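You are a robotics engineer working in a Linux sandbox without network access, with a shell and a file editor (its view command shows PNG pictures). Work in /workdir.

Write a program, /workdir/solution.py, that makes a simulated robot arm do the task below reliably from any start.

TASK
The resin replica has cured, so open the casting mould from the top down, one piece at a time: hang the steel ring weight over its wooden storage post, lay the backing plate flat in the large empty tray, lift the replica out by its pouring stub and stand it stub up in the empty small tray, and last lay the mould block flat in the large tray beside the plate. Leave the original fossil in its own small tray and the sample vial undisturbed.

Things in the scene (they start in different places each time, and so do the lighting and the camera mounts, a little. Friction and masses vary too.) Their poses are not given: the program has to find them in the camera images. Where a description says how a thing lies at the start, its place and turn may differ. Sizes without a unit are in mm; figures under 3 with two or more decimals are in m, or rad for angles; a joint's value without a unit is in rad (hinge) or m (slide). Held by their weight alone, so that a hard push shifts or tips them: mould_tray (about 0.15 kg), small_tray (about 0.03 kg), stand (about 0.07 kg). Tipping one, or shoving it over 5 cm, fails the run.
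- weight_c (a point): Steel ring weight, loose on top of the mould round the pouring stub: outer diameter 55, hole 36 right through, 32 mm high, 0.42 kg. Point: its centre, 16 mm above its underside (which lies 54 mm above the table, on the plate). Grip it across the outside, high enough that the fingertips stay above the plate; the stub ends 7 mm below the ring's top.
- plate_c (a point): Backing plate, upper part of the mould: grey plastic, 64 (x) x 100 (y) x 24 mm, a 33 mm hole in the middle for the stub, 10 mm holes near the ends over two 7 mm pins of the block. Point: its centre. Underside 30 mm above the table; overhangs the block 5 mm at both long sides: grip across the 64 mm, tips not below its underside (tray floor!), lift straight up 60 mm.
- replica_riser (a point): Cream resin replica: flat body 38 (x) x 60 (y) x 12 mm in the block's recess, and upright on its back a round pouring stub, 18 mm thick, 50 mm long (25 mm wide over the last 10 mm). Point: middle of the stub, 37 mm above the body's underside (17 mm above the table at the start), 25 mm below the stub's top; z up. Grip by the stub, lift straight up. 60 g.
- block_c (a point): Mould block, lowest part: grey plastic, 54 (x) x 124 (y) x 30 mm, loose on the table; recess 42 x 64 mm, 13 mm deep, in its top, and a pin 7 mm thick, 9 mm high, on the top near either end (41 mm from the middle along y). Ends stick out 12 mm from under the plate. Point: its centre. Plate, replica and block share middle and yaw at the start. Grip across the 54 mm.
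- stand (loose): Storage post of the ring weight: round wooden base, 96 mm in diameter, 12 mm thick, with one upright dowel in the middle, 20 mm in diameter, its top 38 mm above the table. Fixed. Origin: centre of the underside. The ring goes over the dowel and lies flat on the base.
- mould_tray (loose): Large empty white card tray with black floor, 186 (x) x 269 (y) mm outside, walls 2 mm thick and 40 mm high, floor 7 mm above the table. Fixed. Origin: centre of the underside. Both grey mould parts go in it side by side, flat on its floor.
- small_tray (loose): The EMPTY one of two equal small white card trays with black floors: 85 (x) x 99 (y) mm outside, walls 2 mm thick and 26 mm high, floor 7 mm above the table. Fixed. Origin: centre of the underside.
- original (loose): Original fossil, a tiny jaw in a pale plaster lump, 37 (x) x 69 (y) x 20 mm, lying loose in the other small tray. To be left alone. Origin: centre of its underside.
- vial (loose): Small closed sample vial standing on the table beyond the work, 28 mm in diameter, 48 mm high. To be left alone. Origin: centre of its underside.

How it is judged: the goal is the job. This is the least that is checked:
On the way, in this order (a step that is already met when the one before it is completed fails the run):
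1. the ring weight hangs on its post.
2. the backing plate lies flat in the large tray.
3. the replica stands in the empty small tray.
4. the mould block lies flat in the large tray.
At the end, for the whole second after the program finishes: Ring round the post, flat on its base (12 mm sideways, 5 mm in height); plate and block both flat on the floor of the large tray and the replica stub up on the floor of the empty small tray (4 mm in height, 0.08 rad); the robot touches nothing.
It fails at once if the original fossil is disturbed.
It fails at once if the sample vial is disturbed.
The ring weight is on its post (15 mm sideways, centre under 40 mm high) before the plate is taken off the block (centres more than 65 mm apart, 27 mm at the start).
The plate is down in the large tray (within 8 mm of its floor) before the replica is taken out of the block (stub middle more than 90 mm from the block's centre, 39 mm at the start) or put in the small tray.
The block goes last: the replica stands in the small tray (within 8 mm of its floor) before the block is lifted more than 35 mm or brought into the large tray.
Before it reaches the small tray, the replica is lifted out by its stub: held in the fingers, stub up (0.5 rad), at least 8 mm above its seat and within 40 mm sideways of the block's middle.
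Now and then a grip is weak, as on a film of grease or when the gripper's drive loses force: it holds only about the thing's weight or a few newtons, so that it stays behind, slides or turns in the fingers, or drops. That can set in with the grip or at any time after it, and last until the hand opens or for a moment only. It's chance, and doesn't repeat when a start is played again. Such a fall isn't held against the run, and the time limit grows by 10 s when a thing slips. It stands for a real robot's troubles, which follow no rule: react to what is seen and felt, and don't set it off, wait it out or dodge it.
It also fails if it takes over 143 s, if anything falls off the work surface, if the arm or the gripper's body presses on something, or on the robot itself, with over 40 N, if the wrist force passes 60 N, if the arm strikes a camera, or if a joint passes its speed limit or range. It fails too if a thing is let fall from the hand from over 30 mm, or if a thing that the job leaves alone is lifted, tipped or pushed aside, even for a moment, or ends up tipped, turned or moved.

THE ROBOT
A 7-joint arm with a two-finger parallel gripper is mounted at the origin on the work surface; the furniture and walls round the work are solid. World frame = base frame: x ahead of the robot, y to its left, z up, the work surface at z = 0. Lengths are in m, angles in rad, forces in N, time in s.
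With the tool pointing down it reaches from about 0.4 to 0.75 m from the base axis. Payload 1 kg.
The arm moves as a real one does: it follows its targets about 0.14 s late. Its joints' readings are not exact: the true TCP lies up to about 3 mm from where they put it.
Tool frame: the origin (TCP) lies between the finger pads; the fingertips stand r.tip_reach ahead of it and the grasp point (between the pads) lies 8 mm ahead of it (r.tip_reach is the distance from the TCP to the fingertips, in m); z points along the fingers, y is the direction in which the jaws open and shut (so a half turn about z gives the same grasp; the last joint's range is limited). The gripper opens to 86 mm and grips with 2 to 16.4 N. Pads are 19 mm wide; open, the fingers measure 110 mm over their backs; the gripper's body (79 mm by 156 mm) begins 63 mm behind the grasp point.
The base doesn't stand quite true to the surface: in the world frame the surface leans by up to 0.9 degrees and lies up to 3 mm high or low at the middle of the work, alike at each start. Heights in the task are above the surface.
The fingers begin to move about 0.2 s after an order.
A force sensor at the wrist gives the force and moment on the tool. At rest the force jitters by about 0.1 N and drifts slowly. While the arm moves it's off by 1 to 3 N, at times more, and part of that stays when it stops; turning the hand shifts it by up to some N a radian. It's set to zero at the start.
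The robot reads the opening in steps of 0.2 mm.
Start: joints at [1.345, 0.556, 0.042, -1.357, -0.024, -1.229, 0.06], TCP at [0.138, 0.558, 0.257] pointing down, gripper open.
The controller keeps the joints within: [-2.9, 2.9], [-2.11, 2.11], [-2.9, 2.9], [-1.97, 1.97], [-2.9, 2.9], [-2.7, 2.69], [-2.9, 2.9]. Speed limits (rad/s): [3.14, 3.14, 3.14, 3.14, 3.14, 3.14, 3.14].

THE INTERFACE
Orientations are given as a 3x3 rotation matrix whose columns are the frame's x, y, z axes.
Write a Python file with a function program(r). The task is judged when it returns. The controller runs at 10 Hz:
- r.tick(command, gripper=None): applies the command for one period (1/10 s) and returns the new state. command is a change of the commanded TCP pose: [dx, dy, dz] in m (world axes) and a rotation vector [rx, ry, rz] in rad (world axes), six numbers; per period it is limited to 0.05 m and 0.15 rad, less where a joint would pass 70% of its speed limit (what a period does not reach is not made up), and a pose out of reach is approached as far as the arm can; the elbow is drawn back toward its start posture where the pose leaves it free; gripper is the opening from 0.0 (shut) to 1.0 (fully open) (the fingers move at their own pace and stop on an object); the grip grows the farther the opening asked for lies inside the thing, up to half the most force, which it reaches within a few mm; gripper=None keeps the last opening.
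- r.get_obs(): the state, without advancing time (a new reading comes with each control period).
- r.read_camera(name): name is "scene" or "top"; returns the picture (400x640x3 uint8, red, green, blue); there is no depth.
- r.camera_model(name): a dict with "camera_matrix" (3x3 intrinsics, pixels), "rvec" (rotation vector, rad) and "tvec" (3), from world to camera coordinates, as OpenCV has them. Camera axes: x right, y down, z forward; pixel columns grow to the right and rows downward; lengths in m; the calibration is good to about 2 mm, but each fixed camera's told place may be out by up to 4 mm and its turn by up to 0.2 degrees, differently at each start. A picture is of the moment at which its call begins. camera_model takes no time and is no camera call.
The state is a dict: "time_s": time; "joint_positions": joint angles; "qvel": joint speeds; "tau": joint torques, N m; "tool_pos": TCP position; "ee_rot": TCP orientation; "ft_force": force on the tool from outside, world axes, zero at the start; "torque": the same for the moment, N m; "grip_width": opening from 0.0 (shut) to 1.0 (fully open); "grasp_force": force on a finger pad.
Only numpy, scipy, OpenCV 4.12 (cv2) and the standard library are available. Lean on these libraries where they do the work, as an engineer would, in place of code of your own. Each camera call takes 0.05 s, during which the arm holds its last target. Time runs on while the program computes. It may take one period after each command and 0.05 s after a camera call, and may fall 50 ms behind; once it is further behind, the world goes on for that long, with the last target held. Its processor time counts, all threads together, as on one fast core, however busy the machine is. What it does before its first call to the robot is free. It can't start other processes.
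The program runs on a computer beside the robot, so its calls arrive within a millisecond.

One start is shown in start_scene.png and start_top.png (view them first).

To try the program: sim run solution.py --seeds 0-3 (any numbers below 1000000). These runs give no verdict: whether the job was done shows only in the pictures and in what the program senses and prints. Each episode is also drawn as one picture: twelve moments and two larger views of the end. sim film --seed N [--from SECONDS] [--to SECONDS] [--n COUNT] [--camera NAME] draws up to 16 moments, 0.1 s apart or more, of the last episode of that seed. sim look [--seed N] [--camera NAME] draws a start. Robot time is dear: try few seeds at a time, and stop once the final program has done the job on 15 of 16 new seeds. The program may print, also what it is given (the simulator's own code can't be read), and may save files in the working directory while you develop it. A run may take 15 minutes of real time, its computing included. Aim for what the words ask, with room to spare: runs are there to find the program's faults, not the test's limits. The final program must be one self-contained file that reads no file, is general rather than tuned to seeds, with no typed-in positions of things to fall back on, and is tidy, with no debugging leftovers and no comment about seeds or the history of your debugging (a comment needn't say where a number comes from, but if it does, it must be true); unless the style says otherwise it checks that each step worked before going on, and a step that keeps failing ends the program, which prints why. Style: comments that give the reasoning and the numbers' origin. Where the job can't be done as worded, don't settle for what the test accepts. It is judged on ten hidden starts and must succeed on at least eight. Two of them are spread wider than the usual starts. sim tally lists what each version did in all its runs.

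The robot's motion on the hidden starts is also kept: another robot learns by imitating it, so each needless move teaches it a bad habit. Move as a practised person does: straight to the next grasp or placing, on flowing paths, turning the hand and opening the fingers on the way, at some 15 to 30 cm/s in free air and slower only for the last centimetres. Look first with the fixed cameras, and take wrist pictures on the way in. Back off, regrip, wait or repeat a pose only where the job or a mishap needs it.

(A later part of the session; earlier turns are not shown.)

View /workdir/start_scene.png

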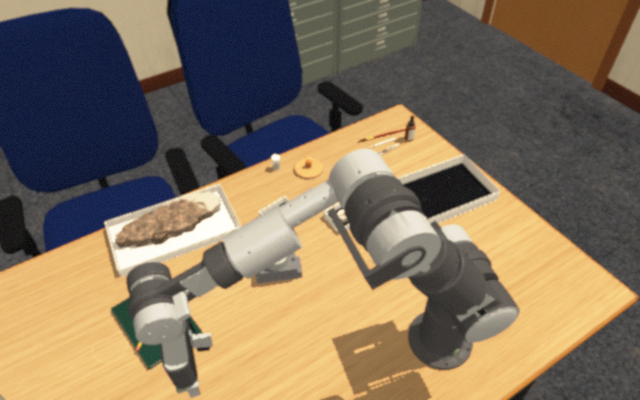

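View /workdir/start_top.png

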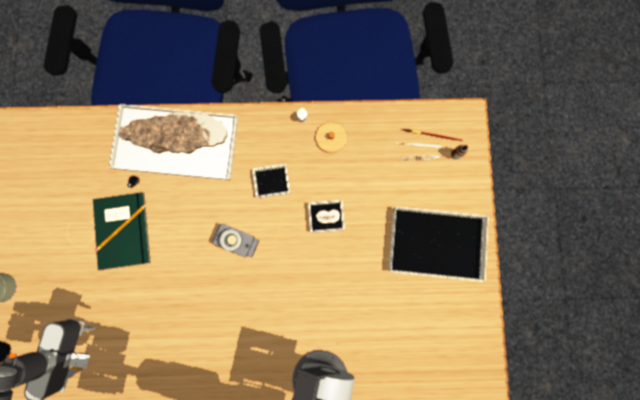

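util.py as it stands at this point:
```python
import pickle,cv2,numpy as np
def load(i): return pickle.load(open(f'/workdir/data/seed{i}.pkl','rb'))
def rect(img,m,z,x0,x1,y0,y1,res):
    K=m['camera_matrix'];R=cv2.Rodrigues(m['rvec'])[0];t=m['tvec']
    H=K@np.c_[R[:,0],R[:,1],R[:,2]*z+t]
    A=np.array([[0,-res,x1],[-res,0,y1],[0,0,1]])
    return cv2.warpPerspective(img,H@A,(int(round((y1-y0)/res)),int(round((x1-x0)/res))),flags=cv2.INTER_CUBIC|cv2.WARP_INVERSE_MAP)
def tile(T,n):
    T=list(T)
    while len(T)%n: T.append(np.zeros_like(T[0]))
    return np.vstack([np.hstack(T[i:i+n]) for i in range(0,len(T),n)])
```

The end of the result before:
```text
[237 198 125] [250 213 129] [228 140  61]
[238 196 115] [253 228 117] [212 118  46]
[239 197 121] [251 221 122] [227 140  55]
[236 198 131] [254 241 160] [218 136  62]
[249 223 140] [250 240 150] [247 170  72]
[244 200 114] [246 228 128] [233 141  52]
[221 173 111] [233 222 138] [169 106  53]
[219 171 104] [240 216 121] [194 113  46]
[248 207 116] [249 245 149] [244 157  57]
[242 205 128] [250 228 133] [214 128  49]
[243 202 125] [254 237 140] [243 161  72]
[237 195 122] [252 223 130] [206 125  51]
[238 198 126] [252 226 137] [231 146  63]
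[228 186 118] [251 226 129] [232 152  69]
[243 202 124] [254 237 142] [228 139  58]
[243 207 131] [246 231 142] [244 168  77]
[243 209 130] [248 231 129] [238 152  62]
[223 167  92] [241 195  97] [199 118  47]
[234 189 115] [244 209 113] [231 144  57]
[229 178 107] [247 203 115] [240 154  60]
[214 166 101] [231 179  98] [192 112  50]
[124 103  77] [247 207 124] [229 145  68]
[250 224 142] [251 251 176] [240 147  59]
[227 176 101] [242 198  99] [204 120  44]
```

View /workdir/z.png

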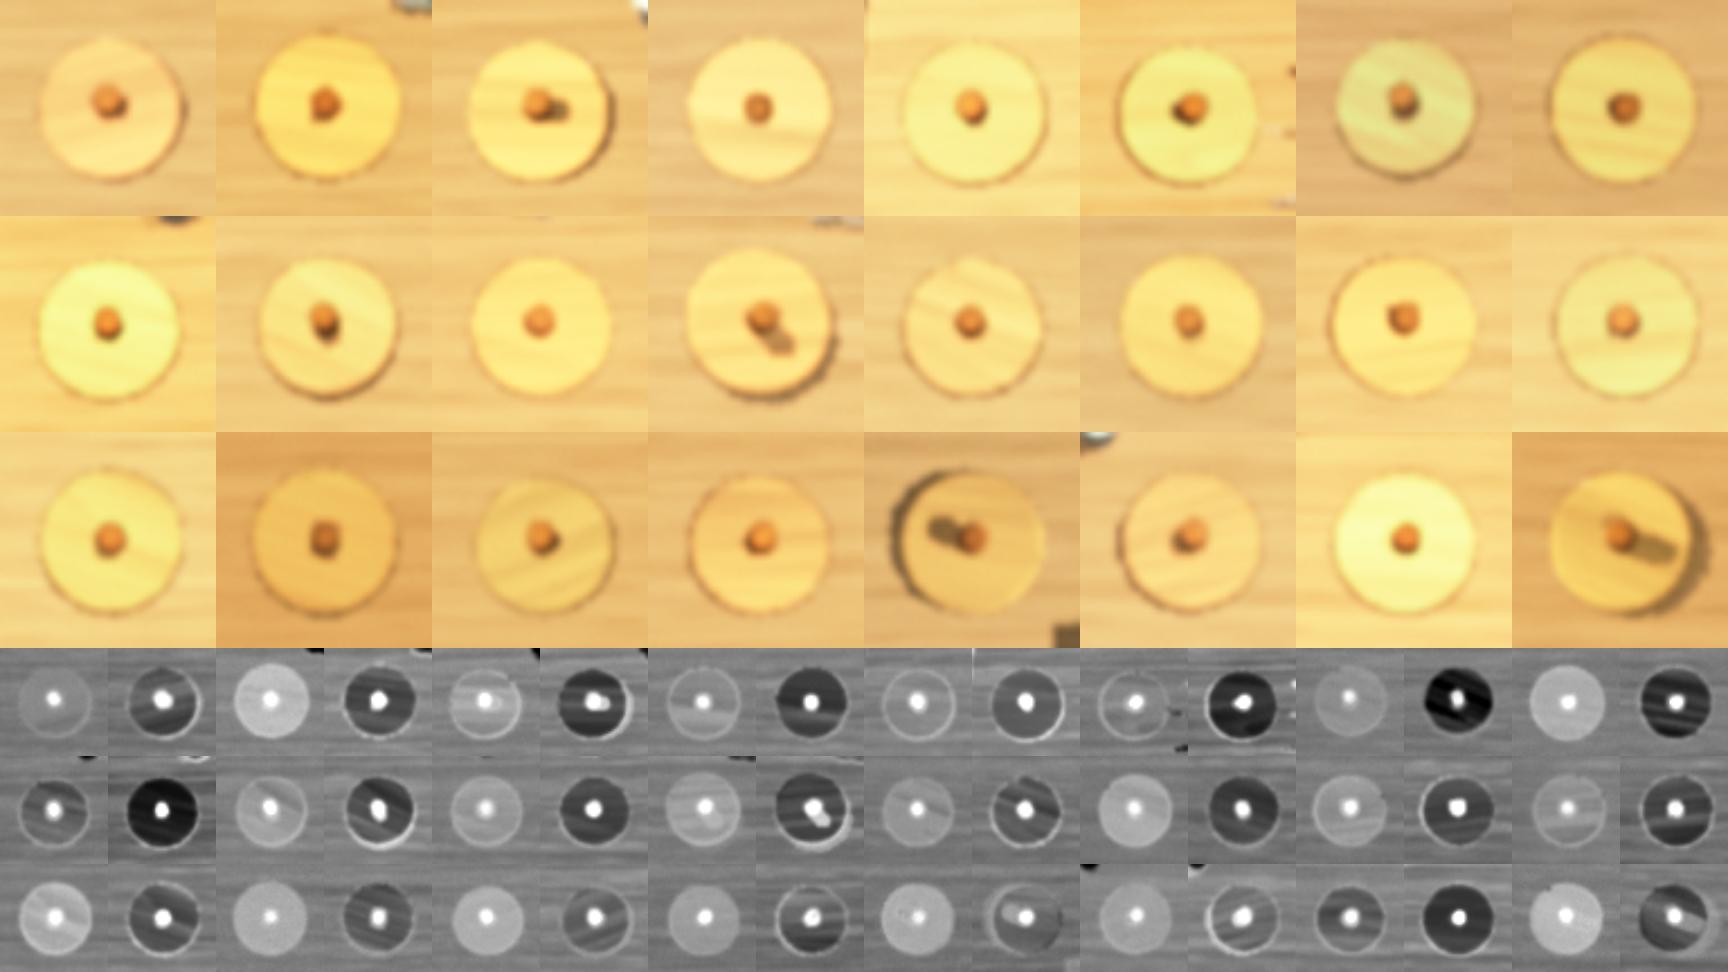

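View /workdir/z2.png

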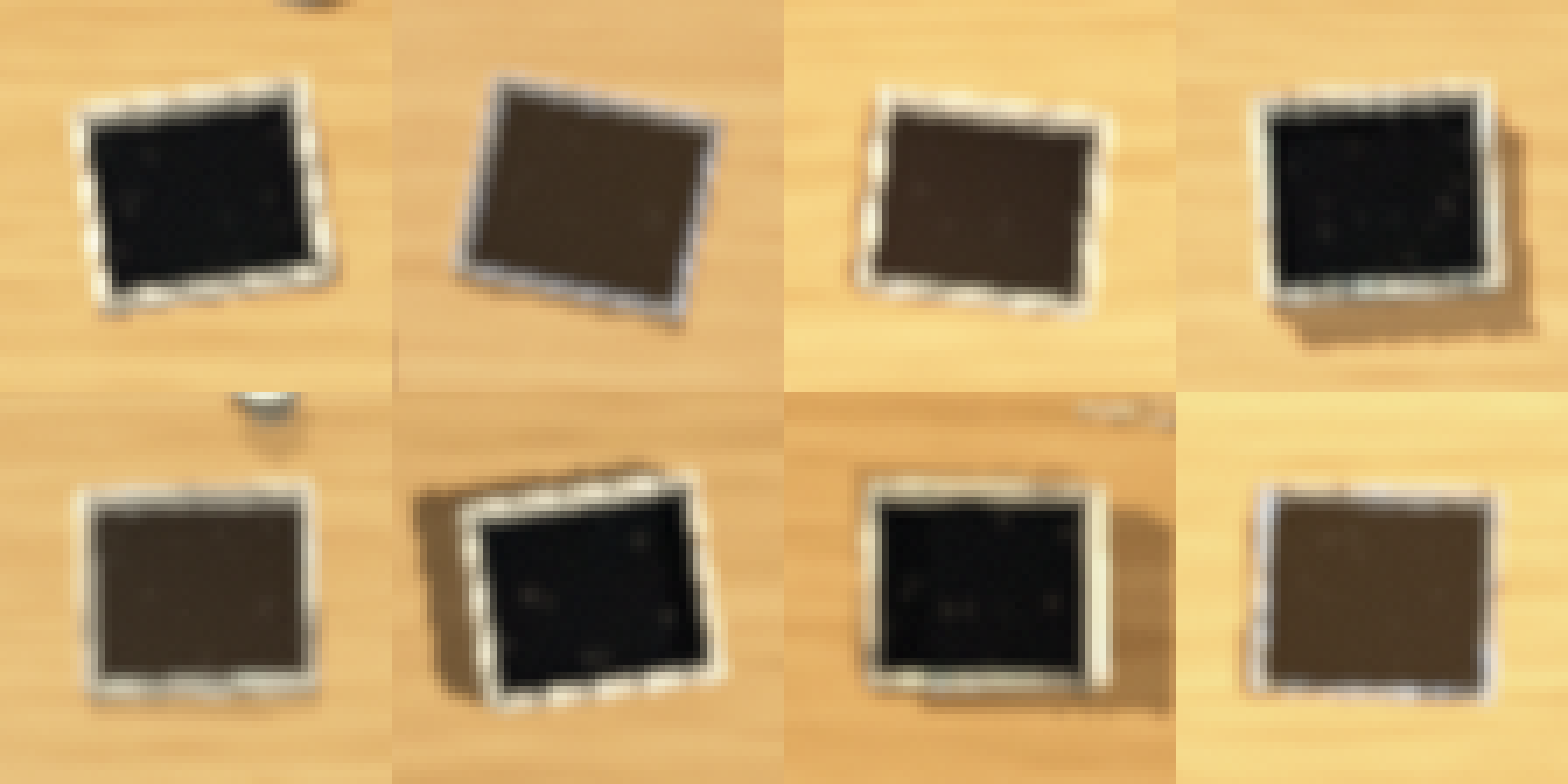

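```bash
cd /workdir; cat > vis.py <<'E'
import cv2, numpy as np
from scipy.optimize import least_squares
from scipy.spatial.transform import Rotation
cv2.setNumThreads(1)
MM=1e-3
def rot_z(a):
    c,s=np.cos(a),np.sin(a); return np.array([[c,-s,0],[s,c,0],[0,0,1.]])
class View:
    def __init__(s,img,m):
        s.img=img.astype(np.float32); s.K=m['camera_matrix']; s.R=cv2.Rodrigues(m['rvec'])[0]; s.t=np.ravel(m['tvec']); s.eye=-s.R.T@s.t
    def project(s,P):
        q=(np.asarray(P)@s.R.T+s.t)@s.K.T; return q[...,:2]/q[...,2:]
    def lift(s,uv,z):
        uv=np.asarray(uv,float)
        d=np.concatenate([uv,np.ones(uv.shape[:-1]+(1,))],-1)@np.linalg.inv(s.K).T@s.R
        return (s.eye+d*((z-s.eye[2])/d[...,2:]))[...,:2]
    def plan(s,z,img=None):
        H=s.K@np.c_[s.R[:,0],s.R[:,1],s.R[:,2]*z+s.t]@np.array([[CELL,0,X0],[0,CELL,Y0],[0,0,1]])
        return cv2.warpPerspective(s.img if img is None else img,H,GRID,flags=cv2.INTER_LINEAR|cv2.WARP_INVERSE_MAP,borderMode=cv2.BORDER_REPLICATE)
CELL=0.002;X0,Y0=0.15,-0.60;GRID=(350,600)
def cell_xy(c): return np.array([X0,Y0])+CELL*np.asarray(c,float)
def radii(r):
    n=int(r/CELL); g=np.arange(-n,n+1)*CELL; return np.hypot(g[:,None],g)
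def find_trays(v):
    p=v.plan(0.015); g=p.max(2); lvl=np.median(g)
    out=[]
    for frac in (0.25,0.35,0.45,0.55):
      for c in cv2.findContours((g<frac*lvl).astype('u1'),cv2.RETR_LIST,cv2.CHAIN_APPROX_NONE)[0]:
        if len(c)<100: continue
        (cx,cy),(w,h),a=cv2.minAreaRect(c); a=np.radians(a)
        if w>h: w,h,a=h,w,a+np.pi/2
        out.append((frac,cell_xy((cx,cy)).round(4),w*2,h*2,(a+np.pi/2)%np.pi-np.pi/2,cv2.contourArea(c)/(w*h+1)))
    return out
def find_ring(v,z):
    p=v.plan(z); r=radii(0.030)
    t=np.where(r<0.0125,1,np.where(r<0.018,-1,np.where(r<0.0275,1,-0.3))).astype('f4'); t=cv2.GaussianBlur(t,(0,0),1.3)
    m=(r<0.031); t=np.where(m,t-t[m].mean(),0).astype('f4')
    g=p.mean(2)
    sc=cv2.filter2D(g,-1,t); mk=m.astype('f4')/m.sum(); mu=cv2.filter2D(g,-1,mk); sd=np.sqrt(np.maximum(cv2.filter2D(g*g,-1,mk)-mu*mu,0)+25)
    sc/=sd*np.sqrt(m.sum()*(t*t).sum())
    return sc
def find_post(v):
    p=v.plan(0.033)+8; r=radii(0.040)
    f=np.log(p[...,0]/p[...,2])+0*np.log(p[...,1]/p[...,2])
    core=(r<0.008).astype('f4'); rim=((r>0.018)&(r<0.04)).astype('f4'); core/=core.sum(); rim/=rim.sum()
    mu=cv2.filter2D(f,-1,rim); sd=np.sqrt(np.maximum(cv2.filter2D(f*f,-1,rim)-mu*mu,0))
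    return (cv2.filter2D(f,-1,core)-mu)/(sd+0.05)
def peaks(sc,n=2):
    sc=sc.copy();o=[]
    for i in range(n):
        _,m,_,l=cv2.minMaxLoc(sc);o.append((round(m,2),cell_xy(l).round(3)));cv2.circle(sc,l,15,-9,-1)
    return o
if __name__=='__main__':
    from util import *
    for i in range(24):
        d=load(i);v=View(d['top'][0],d['top_m'])
        print(i,peaks(find_ring(v,0.086)),peaks(find_post(v)))
        if i in(0,6,15,20,23):
          for t in find_trays(v): print('    ',t[0],t[1],np.round(t[2:],2))
E
python3 vis.py
```

```text
0 [(0.88, array([ 0.54 , -0.186])), (0.3, array([ 0.15 , -0.586]))] [(6.43, array([0.698, 0.134])), (3.74, array([ 0.64, -0.41]))]
     0.25 [0.4125 0.5133] [ 13.4  143.14  -1.45   0.76]
     0.25 [0.4403 0.2177] [ 1.7025e+02  2.5085e+02 -1.5000e-01  9.7000e-01]
     0.25 [ 0.6899 -0.0047] [66.35 81.3   0.15  0.93]
     0.25 [ 0.5013 -0.0161] [68.32 82.15 -0.11  0.38]
     0.25 [ 0.63   -0.5631] [48.08 51.39  0.53  0.25]
     0.35 [0.5088 0.5522] [59.3  91.37  0.15  0.54]
     0.35 [0.4107 0.5509] [111.83 152.38  -1.46   0.72]
     0.35 [0.4404 0.2179] [ 1.7267e+02  2.5357e+02 -1.5000e-01  9.7000e-01]
     0.35 [ 0.6899 -0.0047] [68.66 84.65  0.14  0.93]
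     0.35 [ 0.5015 -0.0162] [70.85 84.04 -0.12  0.92]
     0.35 [ 0.499 -0.001] [6.980e+02 1.198e+03 0.000e+00 1.000e-01]
     0.45 [0.5085 0.5516] [62.39 93.24  0.12  0.56]
     0.45 [0.4117 0.5506] [114.19 156.67  -1.45   0.71]
     0.45 [0.4404 0.2175] [ 1.7460e+02  2.5563e+02 -1.5000e-01  9.7000e-01]
     0.45 [ 0.6901 -0.0048] [71.28 85.42  0.14  0.93]
     0.45 [ 0.5015 -0.0163] [72.44 85.92 -0.11  0.93]
     0.45 [ 0.499 -0.001] [6.980e+02 1.198e+03 0.000e+00 1.000e-01]
     0.55 [0.5091 0.5511] [63.57 94.36  0.13  0.59]
     0.55 [0.4126 0.5495] [115.44 159.88  -1.46   0.71]
     0.55 [0.186 0.455] [72.   86.    0.    0.58]
     0.55 [0.4407 0.2181] [ 1.7648e+02  2.5826e+02 -1.5000e-01  9.7000e-01]
     0.55 [ 0.6903 -0.0049] [73.76 86.83  0.15  0.93]
     0.55 [ 0.5015 -0.0162] [74.42 87.32 -0.12  0.93]
     0.55 [ 0.499 -0.001] [6.980e+02 1.198e+03 0.000e+00 1.100e-01]
1 [(0.77, array([0.348, 0.384])), (0.27, array([0.69 , 0.598]))] [(7.82, array([0.484, 0.102])), (3.33, array([0.48 , 0.522]))]
2 [(0.86, array([ 0.548, -0.184])), (0.26, array([0.702, 0.47 ]))] [(5.78, array([0.712, 0.026])), (3.96, array([ 0.642, -0.41 ]))]
3 [(0.74, array([0.338, 0.326])), (0.31, array([ 0.828, -0.6  ]))] [(6.07, array([0.456, 0.09 ])), (3.47, array([0.482, 0.514]))]
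4 [(0.82, array([ 0.522, -0.336])), (0.26, array([0.694, 0.466]))] [(9.15, array([0.662, 0.162])), (3.5, array([0.478, 0.518]))]
5 [(0.84, array([0.422, 0.4  ])), (0.3, array([ 0.848, -0.43 ]))] [(9.2, array([ 0.684, -0.19 ])), (3.28, array([0.48 , 0.518]))]
6 [(0.86, array([ 0.454, -0.392])), (0.26, array([0.698, 0.466]))] [(6.11, array([0.704, 0.132])), (2.76, array([0.48 , 0.518]))]
     0.25 [0.4068 0.5106] [ 14.88 143.14  -1.45   0.73]
     0.25 [0.3664 0.3007] [ 1.6982e+02  2.4791e+02 -4.0000e-02  9.7000e-01]
     0.25 [0.832 0.111] [32.   94.    0.    0.57]
     0.25 [ 0.684 -0.502] [ 1.96e+02  3.28e+02 -1.57e+00  2.70e-01]
     0.25 [ 0.5   -0.588] [24.   84.   -1.57  0.25]
     0.25 [ 0.196 -0.577] [46.   92.   -1.57  0.52]
     0.35 [0.5045 0.5522] [59.4  91.92  0.14  0.55]
     0.35 [0.4056 0.5504] [114.07 153.42  -1.45   0.71]
     0.35 [0.3666 0.3004] [ 1.7432e+02  2.5420e+02 -4.0000e-02  9.7000e-01]
     0.35 [0.5133 0.0805] [69.59 82.65 -0.18  0.94]
     0.35 [ 0.6744 -0.1298] [68.73 84.57  0.14  0.41]
     0.35 [ 0.499 -0.001] [6.980e+02 1.198e+03 0.000e+00 1.000e-01]
     0.45 [0.5051 0.5516] [60.19 93.38  0.13  0.6 ]
     0.45 [0.4069 0.5502] [115.59 157.63  -1.45   0.71]
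     0.45 [0.3668 0.3017] [ 1.7717e+02  2.6019e+02 -3.0000e-02  9.6000e-01]
     0.45 [0.5133 0.0807] [73.52 86.58 -0.18  0.94]
     0.45 [ 0.6744 -0.1297] [73.57 88.22  0.15  0.93]
     0.45 [ 0.499 -0.001] [6.980e+02 1.198e+03 0.000e+00 1.000e-01]
     0.55 [0.5048 0.5509] [63.55 95.09  0.15  0.6 ]
     0.55 [0.407  0.5499] [117.15 160.88  -1.44   0.71]
     0.55 [0.3664 0.3031] [ 1.8038e+02  2.6847e+02 -4.0000e-02  9.7000e-01]
     0.55 [0.5132 0.0806] [76.77 89.52 -0.18  0.94]
     0.55 [ 0.6739 -0.1294] [79.2  91.08  0.14  0.92]
     0.55 [ 0.499 -0.001] [6.980e+02 1.198e+03 0.000e+00 1.100e-01]
7 [(0.9, array([0.444, 0.388])), (0.29, array([0.412, 0.352]))] [(7.55, array([ 0.416, -0.096])), (3.27, array([0.482, 0.52 ]))]
8 [(0.73, array([ 0.448, -0.286])), (0.31, array([ 0.848, -0.426]))] [(8.84, array([0.692, 0.048])), (3.3, array([0.484, 0.514]))]
9 [(0.76, array([0.476, 0.23 ])), (0.29, array([0.762, 0.446]))] [(6.47, array([0.676, 0.142])), (3.36, array([0.488, 0.518]))]
10 [(0.83, array([ 0.474, -0.39 ])), (0.28, array([0.15 , 0.564]))] [(6.88, array([0.67 , 0.038])), (3.61, array([ 0.638, -0.406]))]
11 [(0.78, array([ 0.468, -0.358])), (0.27, array([ 0.848, -0.406]))] [(5.51, array([ 0.548, -0.21 ])), (4.01, array([ 0.632, -0.41 ]))]
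12 [(0.71, array([0.444, 0.404])), (0.27, array([ 0.82, -0.6 ]))] [(7.35, array([0.646, 0.09 ])), (3.28, array([0.484, 0.52 ]))]
13 [(0.84, array([0.396, 0.306])), (0.3, array([ 0.826, -0.6  ]))] [(5.77, array([0.562, 0.064])), (2.59, array([0.482, 0.52 ]))]
14 [(0.75, array([0.462, 0.41 ])), (0.33, array([ 0.848, -0.426]))] [(7.41, array([ 0.644, -0.11 ])), (3.64, array([0.48, 0.52]))]
15 [(0.76, array([ 0.43 , -0.184])), (0.27, array([ 0.848, -0.43 ]))] [(5.71, array([0.562, 0.138])), (2.74, array([0.48, 0.52]))]
     0.25 [0.3626 0.2477] [ 1.4448e+02  1.8627e+02 -1.0000e-01  7.0000e-01]
     0.25 [ 0.824 -0.476] [ 48.   132.     0.     0.35]
     0.25 [ 0.7938 -0.5749] [ 56.82 116.25   1.19   0.39]
     0.25 [ 0.6184 -0.5683] [54.2  99.16 -1.46  0.33]
     0.35 [0.4031 0.5528] [106.9  145.11  -1.46   0.69]
     0.35 [0.3708 0.2423] [ 1.7195e+02  2.5120e+02 -1.3000e-01  9.7000e-01]
     0.35 [ 0.4711 -0.0296] [ 6.851e+01  8.080e+01 -5.000e-02  9.300e-01]
     0.35 [ 0.6745 -0.1369] [66.73 82.61 -0.12  0.37]
     0.35 [ 0.499 -0.001] [6.980e+02 1.198e+03 0.000e+00 1.100e-01]
     0.45 [0.5039 0.5542] [57.97 88.36  0.13  0.59]
     0.45 [0.4058 0.5522] [109.66 153.67  -1.46   0.71]
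     0.45 [0.371 0.243] [ 1.7538e+02  2.5617e+02 -1.4000e-01  9.7000e-01]
     0.45 [ 0.4715 -0.0295] [ 7.263e+01  8.542e+01 -3.000e-02  9.300e-01]
     0.45 [ 0.6748 -0.1365] [72.97 85.7  -0.14  0.48]
     0.45 [ 0.499 -0.001] [6.980e+02 1.198e+03 0.000e+00 1.100e-01]
     0.55 [0.5037 0.5534] [61.38 89.94  0.14  0.6 ]
     0.55 [0.406  0.5524] [111.38 156.28  -1.45   0.71]
     0.55 [0.3712 0.2437] [ 1.7831e+02  2.6027e+02 -1.3000e-01  9.7000e-01]
     0.55 [ 0.4721 -0.0301] [ 7.499e+01  8.774e+01 -3.000e-02  9.400e-01]
     0.55 [ 0.6747 -0.137 ] [76.83 87.91 -0.14  0.93]
     0.55 [ 0.499 -0.001] [6.980e+02 1.198e+03 0.000e+00 1.100e-01]
16 [(0.8, array([0.4 , 0.24])), (0.28, array([ 0.202, -0.6  ]))] [(7.23, array([0.46 , 0.002])), (3.35, array([0.478, 0.516]))]
17 [(0.88, array([ 0.44 , -0.232])), (0.31, array([ 0.446, -0.188]))] [(6.14, array([ 0.514, -0.036])), (3.07, array([0.478, 0.52 ]))]
18 [(0.89, array([0.398, 0.236])), (0.32, array([ 0.848, -0.43 ]))] [(7.17, array([0.7  , 0.134])), (3.0, array([0.482, 0.52 ]))]
19 [(0.87, array([0.512, 0.222])), (0.29, array([0.708, 0.598]))] [(5.92, array([ 0.64 , -0.138])), (3.12, array([0.482, 0.522]))]
20 [(0.82, array([0.38 , 0.172])), (0.26, array([0.696, 0.464]))] [(5.1, array([ 0.558, -0.066])), (3.44, array([0.478, 0.516]))]
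     0.25 [0.3896 0.5844] [ 28.12 110.94   1.08   0.32]
     0.25 [0.5037 0.5551] [56.29 85.98  0.14  0.53]
     0.25 [0.4047 0.509 ] [ 14.56 142.47  -1.46   0.67]
     0.25 [0.831 0.094] [34.   88.    0.    0.64]
     0.25 [0.5573 0.0787] [68.46 82.87  0.14  0.93]
     0.25 [ 0.689 -0.168] [66.   84.    0.    0.38]
     0.25 [ 0.41  -0.209] [ 82.   140.    -1.57   0.56]
     0.35 [0.5035 0.5526] [62.11 91.5   0.12  0.58]
     0.35 [0.4022 0.5501] [111.25 150.05  -1.47   0.7 ]
     0.35 [0.5573 0.0784] [69.65 84.98  0.13  0.94]
     0.35 [ 0.691 -0.168] [ 6.941e+01  8.592e+01 -4.000e-02  4.400e-01]
     0.35 [ 0.397 -0.29 ] [170.   248.     0.     0.96]
     0.35 [ 0.499 -0.001] [6.980e+02 1.198e+03 0.000e+00 1.000e-01]
     0.45 [0.505 0.552] [66.  92.   0.   0.6]
     0.45 [0.4027 0.549 ] [113.63 153.24  -1.47   0.7 ]
     0.45 [0.5574 0.0787] [72.43 86.83  0.13  0.93]
     0.45 [ 0.6897 -0.1677] [ 7.090e+01  8.792e+01 -3.000e-02  5.000e-01]
     0.45 [ 0.398 -0.291] [172.   254.     0.     0.98]
     0.45 [ 0.499 -0.001] [6.980e+02 1.198e+03 0.000e+00 1.000e-01]
     0.55 [0.506 0.551] [68.   94.    0.    0.61]
     0.55 [0.169 0.544] [ 38.   108.     0.     0.48]
     0.55 [0.4033 0.5485] [116.26 155.04  -1.46   0.71]
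     0.55 [0.3984 0.2262] [ 92.86 119.17   1.32   0.45]
     0.55 [0.195 0.27 ] [ 90.   208.     0.     0.65]
     0.55 [0.5572 0.0786] [73.35 87.89  0.13  0.94]
     0.55 [ 0.393 -0.139] [30.   86.   -1.57  0.72]
     0.55 [ 0.69  -0.168] [72.   92.    0.    0.94]
     0.55 [ 0.404 -0.271] [188.   298.     0.     0.82]
     0.55 [ 0.499 -0.001] [6.980e+02 1.198e+03 0.000e+00 1.100e-01]
21 [(0.81, array([ 0.49 , -0.134])), (0.26, array([0.686, 0.276]))] [(6.66, array([ 0.662, -0.048])), (2.57, array([0.484, 0.524]))]
22 [(0.82, array([0.474, 0.326])), (0.32, array([0.46, 0.28]))] [(8.94, array([ 0.662, -0.068])), (3.53, array([ 0.636, -0.41 ]))]
23 [(0.83, array([ 0.358, -0.268])), (0.26, array([0.7  , 0.466]))] [(5.22, array([0.616, 0.034])), (4.45, array([ 0.638, -0.412]))]
     0.25 [0.5099 0.5451] [52.73 77.2   0.19  0.55]
     0.25 [0.4083 0.5496] [113.7  153.77  -1.46   0.69]
     0.25 [0.3961 0.2759] [ 1.7187e+02  2.5110e+02 -1.2000e-01  9.7000e-01]
     0.25 [0.4654 0.0187] [69.31 82.76 -0.17  0.41]
     0.25 [ 0.548 -0.206] [68.   80.    0.    0.96]
     0.25 [ 0.8322 -0.4743] [ 65.88 145.48  -0.26   0.34]
     0.25 [ 0.5567 -0.5459] [54.13 64.9   1.2   0.3 ]
     0.25 [ 0.803 -0.572] [56.   90.   -1.57  0.5 ]
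     0.25 [ 0.66  -0.565] [ 70.   172.    -1.57   0.52]
     0.25 [ 0.495 -0.584] [32.   86.   -1.57  0.26]
     0.25 [ 0.184 -0.573] [54.   68.   -1.57  0.53]
     0.35 [0.5082 0.5509] [58.62 94.52  0.12  0.57]
     0.35 [0.4083 0.5484] [117.28 157.03  -1.46   0.71]
     0.35 [0.396  0.2756] [ 1.7367e+02  2.5399e+02 -1.2000e-01  9.7000e-01]
     0.35 [0.4654 0.0187] [71.2  84.79 -0.18  0.47]
     0.35 [ 0.548 -0.206] [68.   84.    0.    0.97]
     0.35 [ 0.499 -0.001] [6.980e+02 1.198e+03 0.000e+00 1.000e-01]
     0.45 [0.508  0.5502] [61.68 96.3   0.13  0.58]
     0.45 [0.4085 0.5474] [120.05 160.51  -1.46   0.71]
     0.45 [0.3961 0.2762] [ 1.7631e+02  2.5647e+02 -1.2000e-01  9.7000e-01]
     0.45 [0.4654 0.0187] [73.33 86.65 -0.17  0.95]
     0.45 [ 0.548 -0.206] [72.   84.    0.    0.97]
     0.45 [ 0.499 -0.001] [6.980e+02 1.198e+03 0.000e+00 1.100e-01]
     0.55 [0.5084 0.5495] [62.63 97.91  0.12  0.6 ]
     0.55 [0.4095 0.541 ] [131.26 164.52  -1.47   0.68]
     0.55 [0.3963 0.2782] [ 1.7756e+02  2.6404e+02 -1.2000e-01  9.6000e-01]
     0.55 [0.4655 0.0188] [75.31 88.37 -0.18  0.94]
     0.55 [ 0.5488 -0.2068] [ 7.573e+01  8.812e+01 -2.000e-02  9.200e-01]
     0.55 [ 0.499 -0.001] [6.980e+02 1.198e+03 0.000e+00 1.100e-01]
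```

```bash
cd /workdir; cat > fit.py <<'E'
from vis import *
import time
def box(w,l): return np.array([[1,1],[-1,1],[-1,-1],[1,-1]])*[w/2,l/2]*MM
def disc(d,y=0):
    a=np.linspace(0,2*np.pi,20,endpoint=False); return (np.c_[np.cos(a),np.sin(a)]*d/2*1.008+[0,y])*MM
def at(poly,z): return np.c_[poly,np.full(len(poly),z*MM)]
def prism(poly,z0,z1,name):
    """faces as (corners, normal, shade)"""
    lo,hi=at(poly,z0),at(poly,z1); n=len(poly)
    F=[(hi,np.array([0,0,1.]),name+'+'),(lo,np.array([0,0,-1.]),name+'-')]
    for i in range(n):
        j=(i+1)%n; e=poly[j]-poly[i]
        F.append((np.array([lo[i],lo[j],hi[j],hi[i]]),np.array([e[1],-e[0],0]),name+str(i if n==4 else '')))
    return F
def mark(poly,z,name,up=1): return [(at(poly,z),np.array([0,0,up*1.]),name)]
BLOCK=prism(box(54,124),0,30,'b')
PLATE=prism(box(64,100),0,24,'p')+mark(disc(10,41),24,'h')+mark(disc(10,-41),24,'h')
RING=prism(disc(55),0,32,'r')+mark(disc(36),32,'rh')
STUB=mark(disc(25),62,'s')
POST=prism(disc(96),0,12,'base')+prism(disc(20),12,38,'dowel')
SS=4
def render(v,parts,org,size):
    lab=np.zeros((size*SS,size*SS),'u1'); names={}
    for faces,R,p in parts:
        eye=R.T@(v.eye-p); M=v.K@v.R@R; o=v.K@(v.R@p+v.t)
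        for c,n,name in faces:
            k=names.setdefault(name,len(names)+1)
            if n@(eye-c[0])>0:
                q=c@M.T+o
                cv2.fillConvexPoly(lab,np.round(((q[:,:2]/q[:,2:]-org+0.5)*SS-0.5)*16).astype('i4'),k,8,4)
    return lab,len(names)+1
def fit(v,parts_of,x0,centre,radius,steps,lumw=0.35,dbg=None):
    c=v.project(centre); n=int(radius*v.K[0,0]/np.linalg.norm(v.eye-centre)); org=np.round(c).astype(int)-n; size=2*n+1
    im=cv2.getRectSubPix(v.img,(size,size),tuple(map(float,org+n))).reshape(-1,3)
    tb=np.median(v.img[120:300,150:500].reshape(-1,3)[::7],0); e=tb/np.linalg.norm(tb)
    W=np.eye(3)-(1-lumw)*np.outer(e,e); Y=im@W
    def res(x,ret=False):
        lab,k=render(v,parts_of(x0+x*steps),org,size)
        A=np.stack([cv2.GaussianBlur(cv2.resize((lab==i).view('u1')*np.uint8(255),(size,size),interpolation=cv2.INTER_AREA).astype('f4'),(0,0),0.9).ravel() for i in range(k)],1)/255
        C=np.linalg.solve(A.T@A+1e-2*np.eye(k),A.T@Y)
        if ret: return (A@C@np.linalg.inv(W)).reshape(size,size,3),im.reshape(size,size,3)
        return (A@C-Y).ravel()
    def jac(x): return np.stack([(res(x+d)-res(x-d))/2 for d in np.eye(len(x))],1)
    s=least_squares(res,np.zeros(len(x0)),jac,loss='soft_l1',f_scale=5,xtol=2e-2,ftol=2e-3,max_nfev=8)
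    if dbg is not None: dbg.extend(res(s.x,True))
    return x0+s.x*steps,s.cost/len(s.fun),s.njev
def mould(x):
    R=rot_z(x[2]);p=np.r_[x[:2],0]
    return [(BLOCK,R,p),(PLATE,R,p+[0,0,.03]),(RING,R,np.r_[x[3:5],.054]),(STUB,R,p+[0,0,.017])]
if __name__=='__main__':
    from util import *
    T=[];U=[]
    for i in range(24):
        d=load(i);v=View(d['top'][0],d['top_m']);t0=time.process_time()
        c=peaks(find_ring(v,0.086))[0][1]
        p=v.plan(0.04); f=np.log((p[...,0]+8)/(p[...,2]+8)); m=(f<0.6*np.median(f)).astype('u1')
        ci=((c-[X0,Y0])/CELL).round().astype(int); r=radii(0.07); n=len(r)//2
        M=cv2.moments(m[ci[1]-n:ci[1]+n+1,ci[0]-n:ci[0]+n+1]*(r<0.07).astype('u1'))
        yaw=0.5*np.arctan2(2*M['mu11'],M['mu20']-M['mu02'])+np.pi/2
        t1=time.process_time()
        x,cost,nj=fit(v,mould,np.r_[c,yaw,c],np.r_[c,.04],0.085,np.array([1e-3,1e-3,.02,1e-3,1e-3]),dbg=T)
        t2=time.process_time()
        c2=peaks(find_post(v))[0][1]
        x2,cost2,_=fit(v,lambda x:[(POST,np.eye(3),np.r_[x,0])],c2,np.r_[c2,.012],0.058,np.array([1e-3,1e-3]),dbg=U)
        print(i,x[:3].round(4),'dyaw %.3f'%(x[2]-yaw),'ring-mould',((x[3:]-x[:2])*1e3).round(1),'ring-coarse',((x[3:]-c)*1e3).round(1),round(cost,1),nj,'t %.2f %.2f'%(t1-t0,t2-t1),((x2-c2)*1e3).round(1),round(cost2,1))
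    cv2.imwrite('z.png',tile([cv2.resize(np.clip(t,0,255).astype('u1')[...,::-1],(150,150),interpolation=cv2.INTER_CUBIC) for t in T+U],12))
E
OMP_NUM_THREADS=1 OPENBLAS_NUM_THREADS=1 python3 fit.py
```

View /workdir/z.png

```text
0 [ 0.5413 -0.1854  1.9047] dyaw 0.014 ring-mould [-0.6 -0.3] ring-coarse [0.7 0.3] 4.5 4 t 0.04 0.09 [1.4 1. ] 5.4
1 [0.3506 0.3831 1.2768] dyaw 0.023 ring-mould [-1.8  0.8] ring-coarse [ 0.8 -0.1] 4.2 5 t 0.04 0.10 [0.1 0. ] 5.5
2 [ 0.5464 -0.1858  2.1903] dyaw 0.016 ring-mould [1.  0.9] ring-coarse [-0.6 -0.9] 13.1 6 t 0.04 0.12 [2.5 1.5] 9.8
3 [0.3378 0.3243 1.6857] dyaw 0.003 ring-mould [-0.3  1.9] ring-coarse [-0.6  0.2] 6.4 4 t 0.04 0.08 [-0. -0.] 5.8
4 [ 0.52   -0.3378  2.0206] dyaw -0.003 ring-mould [1.4 2.2] ring-coarse [-0.6  0.4] 6.4 3 t 0.04 0.07 [3.8 1.5] 4.5
5 [0.4225 0.402  0.0723] dyaw 0.020 ring-mould [-1.4 -2.1] ring-coarse [-0.9 -0.1] 6.0 4 t 0.03 0.06 [ 2.  -2.1] 6.1
6 [ 0.455  -0.3912  0.8516] dyaw 0.025 ring-mould [-0.8  0.4] ring-coarse [0.2 1.1] 4.0 6 t 0.04 0.12 [2.6 0.1] 6.3
7 [0.4444 0.3902 2.7183] dyaw -0.012 ring-mould [-0.6 -2.7] ring-coarse [-0.2 -0.6] 3.8 5 t 0.04 0.11 [ 0.8 -0.2] 4.5
8 [ 0.4479 -0.284   0.2635] dyaw -0.004 ring-mould [-1.6 -0.5] ring-coarse [-1.7  1.4] 6.2 4 t 0.03 0.06 [ 1.1 -0.7] 5.9
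9 [0.4764 0.2278 1.3799] dyaw -0.007 ring-mould [-1.8  1.6] ring-coarse [-1.4 -0.6] 8.8 7 t 0.04 0.14 [3.6 1.8] 6.9
10 [ 0.4765 -0.3903  1.7065] dyaw 0.013 ring-mould [-2.6  1.3] ring-coarse [-0.2  1. ] 10.0 4 t 0.04 0.08 [2.8 0.7] 4.0
11 [ 0.4653 -0.361   2.8858] dyaw -0.030 ring-mould [2.8 3. ] ring-coarse [ 0.1 -0. ] 24.3 5 t 0.04 0.10 [ 2.6 -0.8] 12.1
12 [0.443  0.4017 1.5099] dyaw -0.029 ring-mould [1.3 1.8] ring-coarse [ 0.4 -0.5] 4.9 4 t 0.04 0.08 [2.9 1. ] 4.4
13 [0.3958 0.3072 0.545 ] dyaw 0.024 ring-mould [ 1.3 -2.6] ring-coarse [ 1.2 -1.4] 3.8 6 t 0.04 0.12 [1.8 0.4] 3.9
14 [0.4644 0.4092 2.8869] dyaw 0.026 ring-mould [-2.7  0.6] ring-coarse [-0.3 -0.2] 10.3 5 t 0.04 0.10 [1.7 0.1] 5.9
15 [ 0.4283 -0.183   1.7522] dyaw 0.007 ring-mould [ 1.2 -1.2] ring-coarse [-0.5 -0.2] 9.0 4 t 0.04 0.09 [0.4 1.4] 5.5
16 [0.4015 0.2398 1.3808] dyaw -0.004 ring-mould [-3.  -1.1] ring-coarse [-1.5 -1.3] 5.5 4 t 0.04 0.09 [2.9 0.6] 4.8
17 [ 0.4375 -0.2325  0.1491] dyaw -0.007 ring-mould [1.4 1.6] ring-coarse [-1.1  1.2] 4.2 4 t 0.04 0.07 [ 0.7 -0.3] 2.8
18 [0.3976 0.2369 2.7859] dyaw -0.005 ring-mould [-0.4 -1.3] ring-coarse [-0.7 -0.5] 7.3 3 t 0.04 0.07 [3.2 1.1] 3.1
19 [0.5131 0.2211 1.2261] dyaw -0.013 ring-mould [-1.1  0.2] ring-coarse [-0.  -0.7] 14.6 4 t 0.04 0.08 [ 1.6 -0.9] 5.7
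20 [0.3804 0.1755 1.8837] dyaw 0.009 ring-mould [ 0.8 -3.6] ring-coarse [ 1.1 -0.1] 27.2 5 t 0.04 0.11 [1.6 1.2] 12.7
21 [ 0.4881 -0.1318  1.1428] dyaw 0.001 ring-mould [ 0.5 -1.6] ring-coarse [-1.4  0.6] 9.5 6 t 0.04 0.13 [2.4 0.6] 5.0
22 [0.4756 0.3258 0.0744] dyaw 0.025 ring-mould [-2.  -1.3] ring-coarse [-0.4 -1.5] 8.2 5 t 0.04 0.10 [ 0.7 -1. ] 8.0
23 [ 0.3588 -0.2695  1.6711] dyaw 0.005 ring-mould [-1.8  0.7] ring-coarse [-1.1 -0.8] 17.2 3 t 0.04 0.07 [ 0.6 -1.2] 12.2
```

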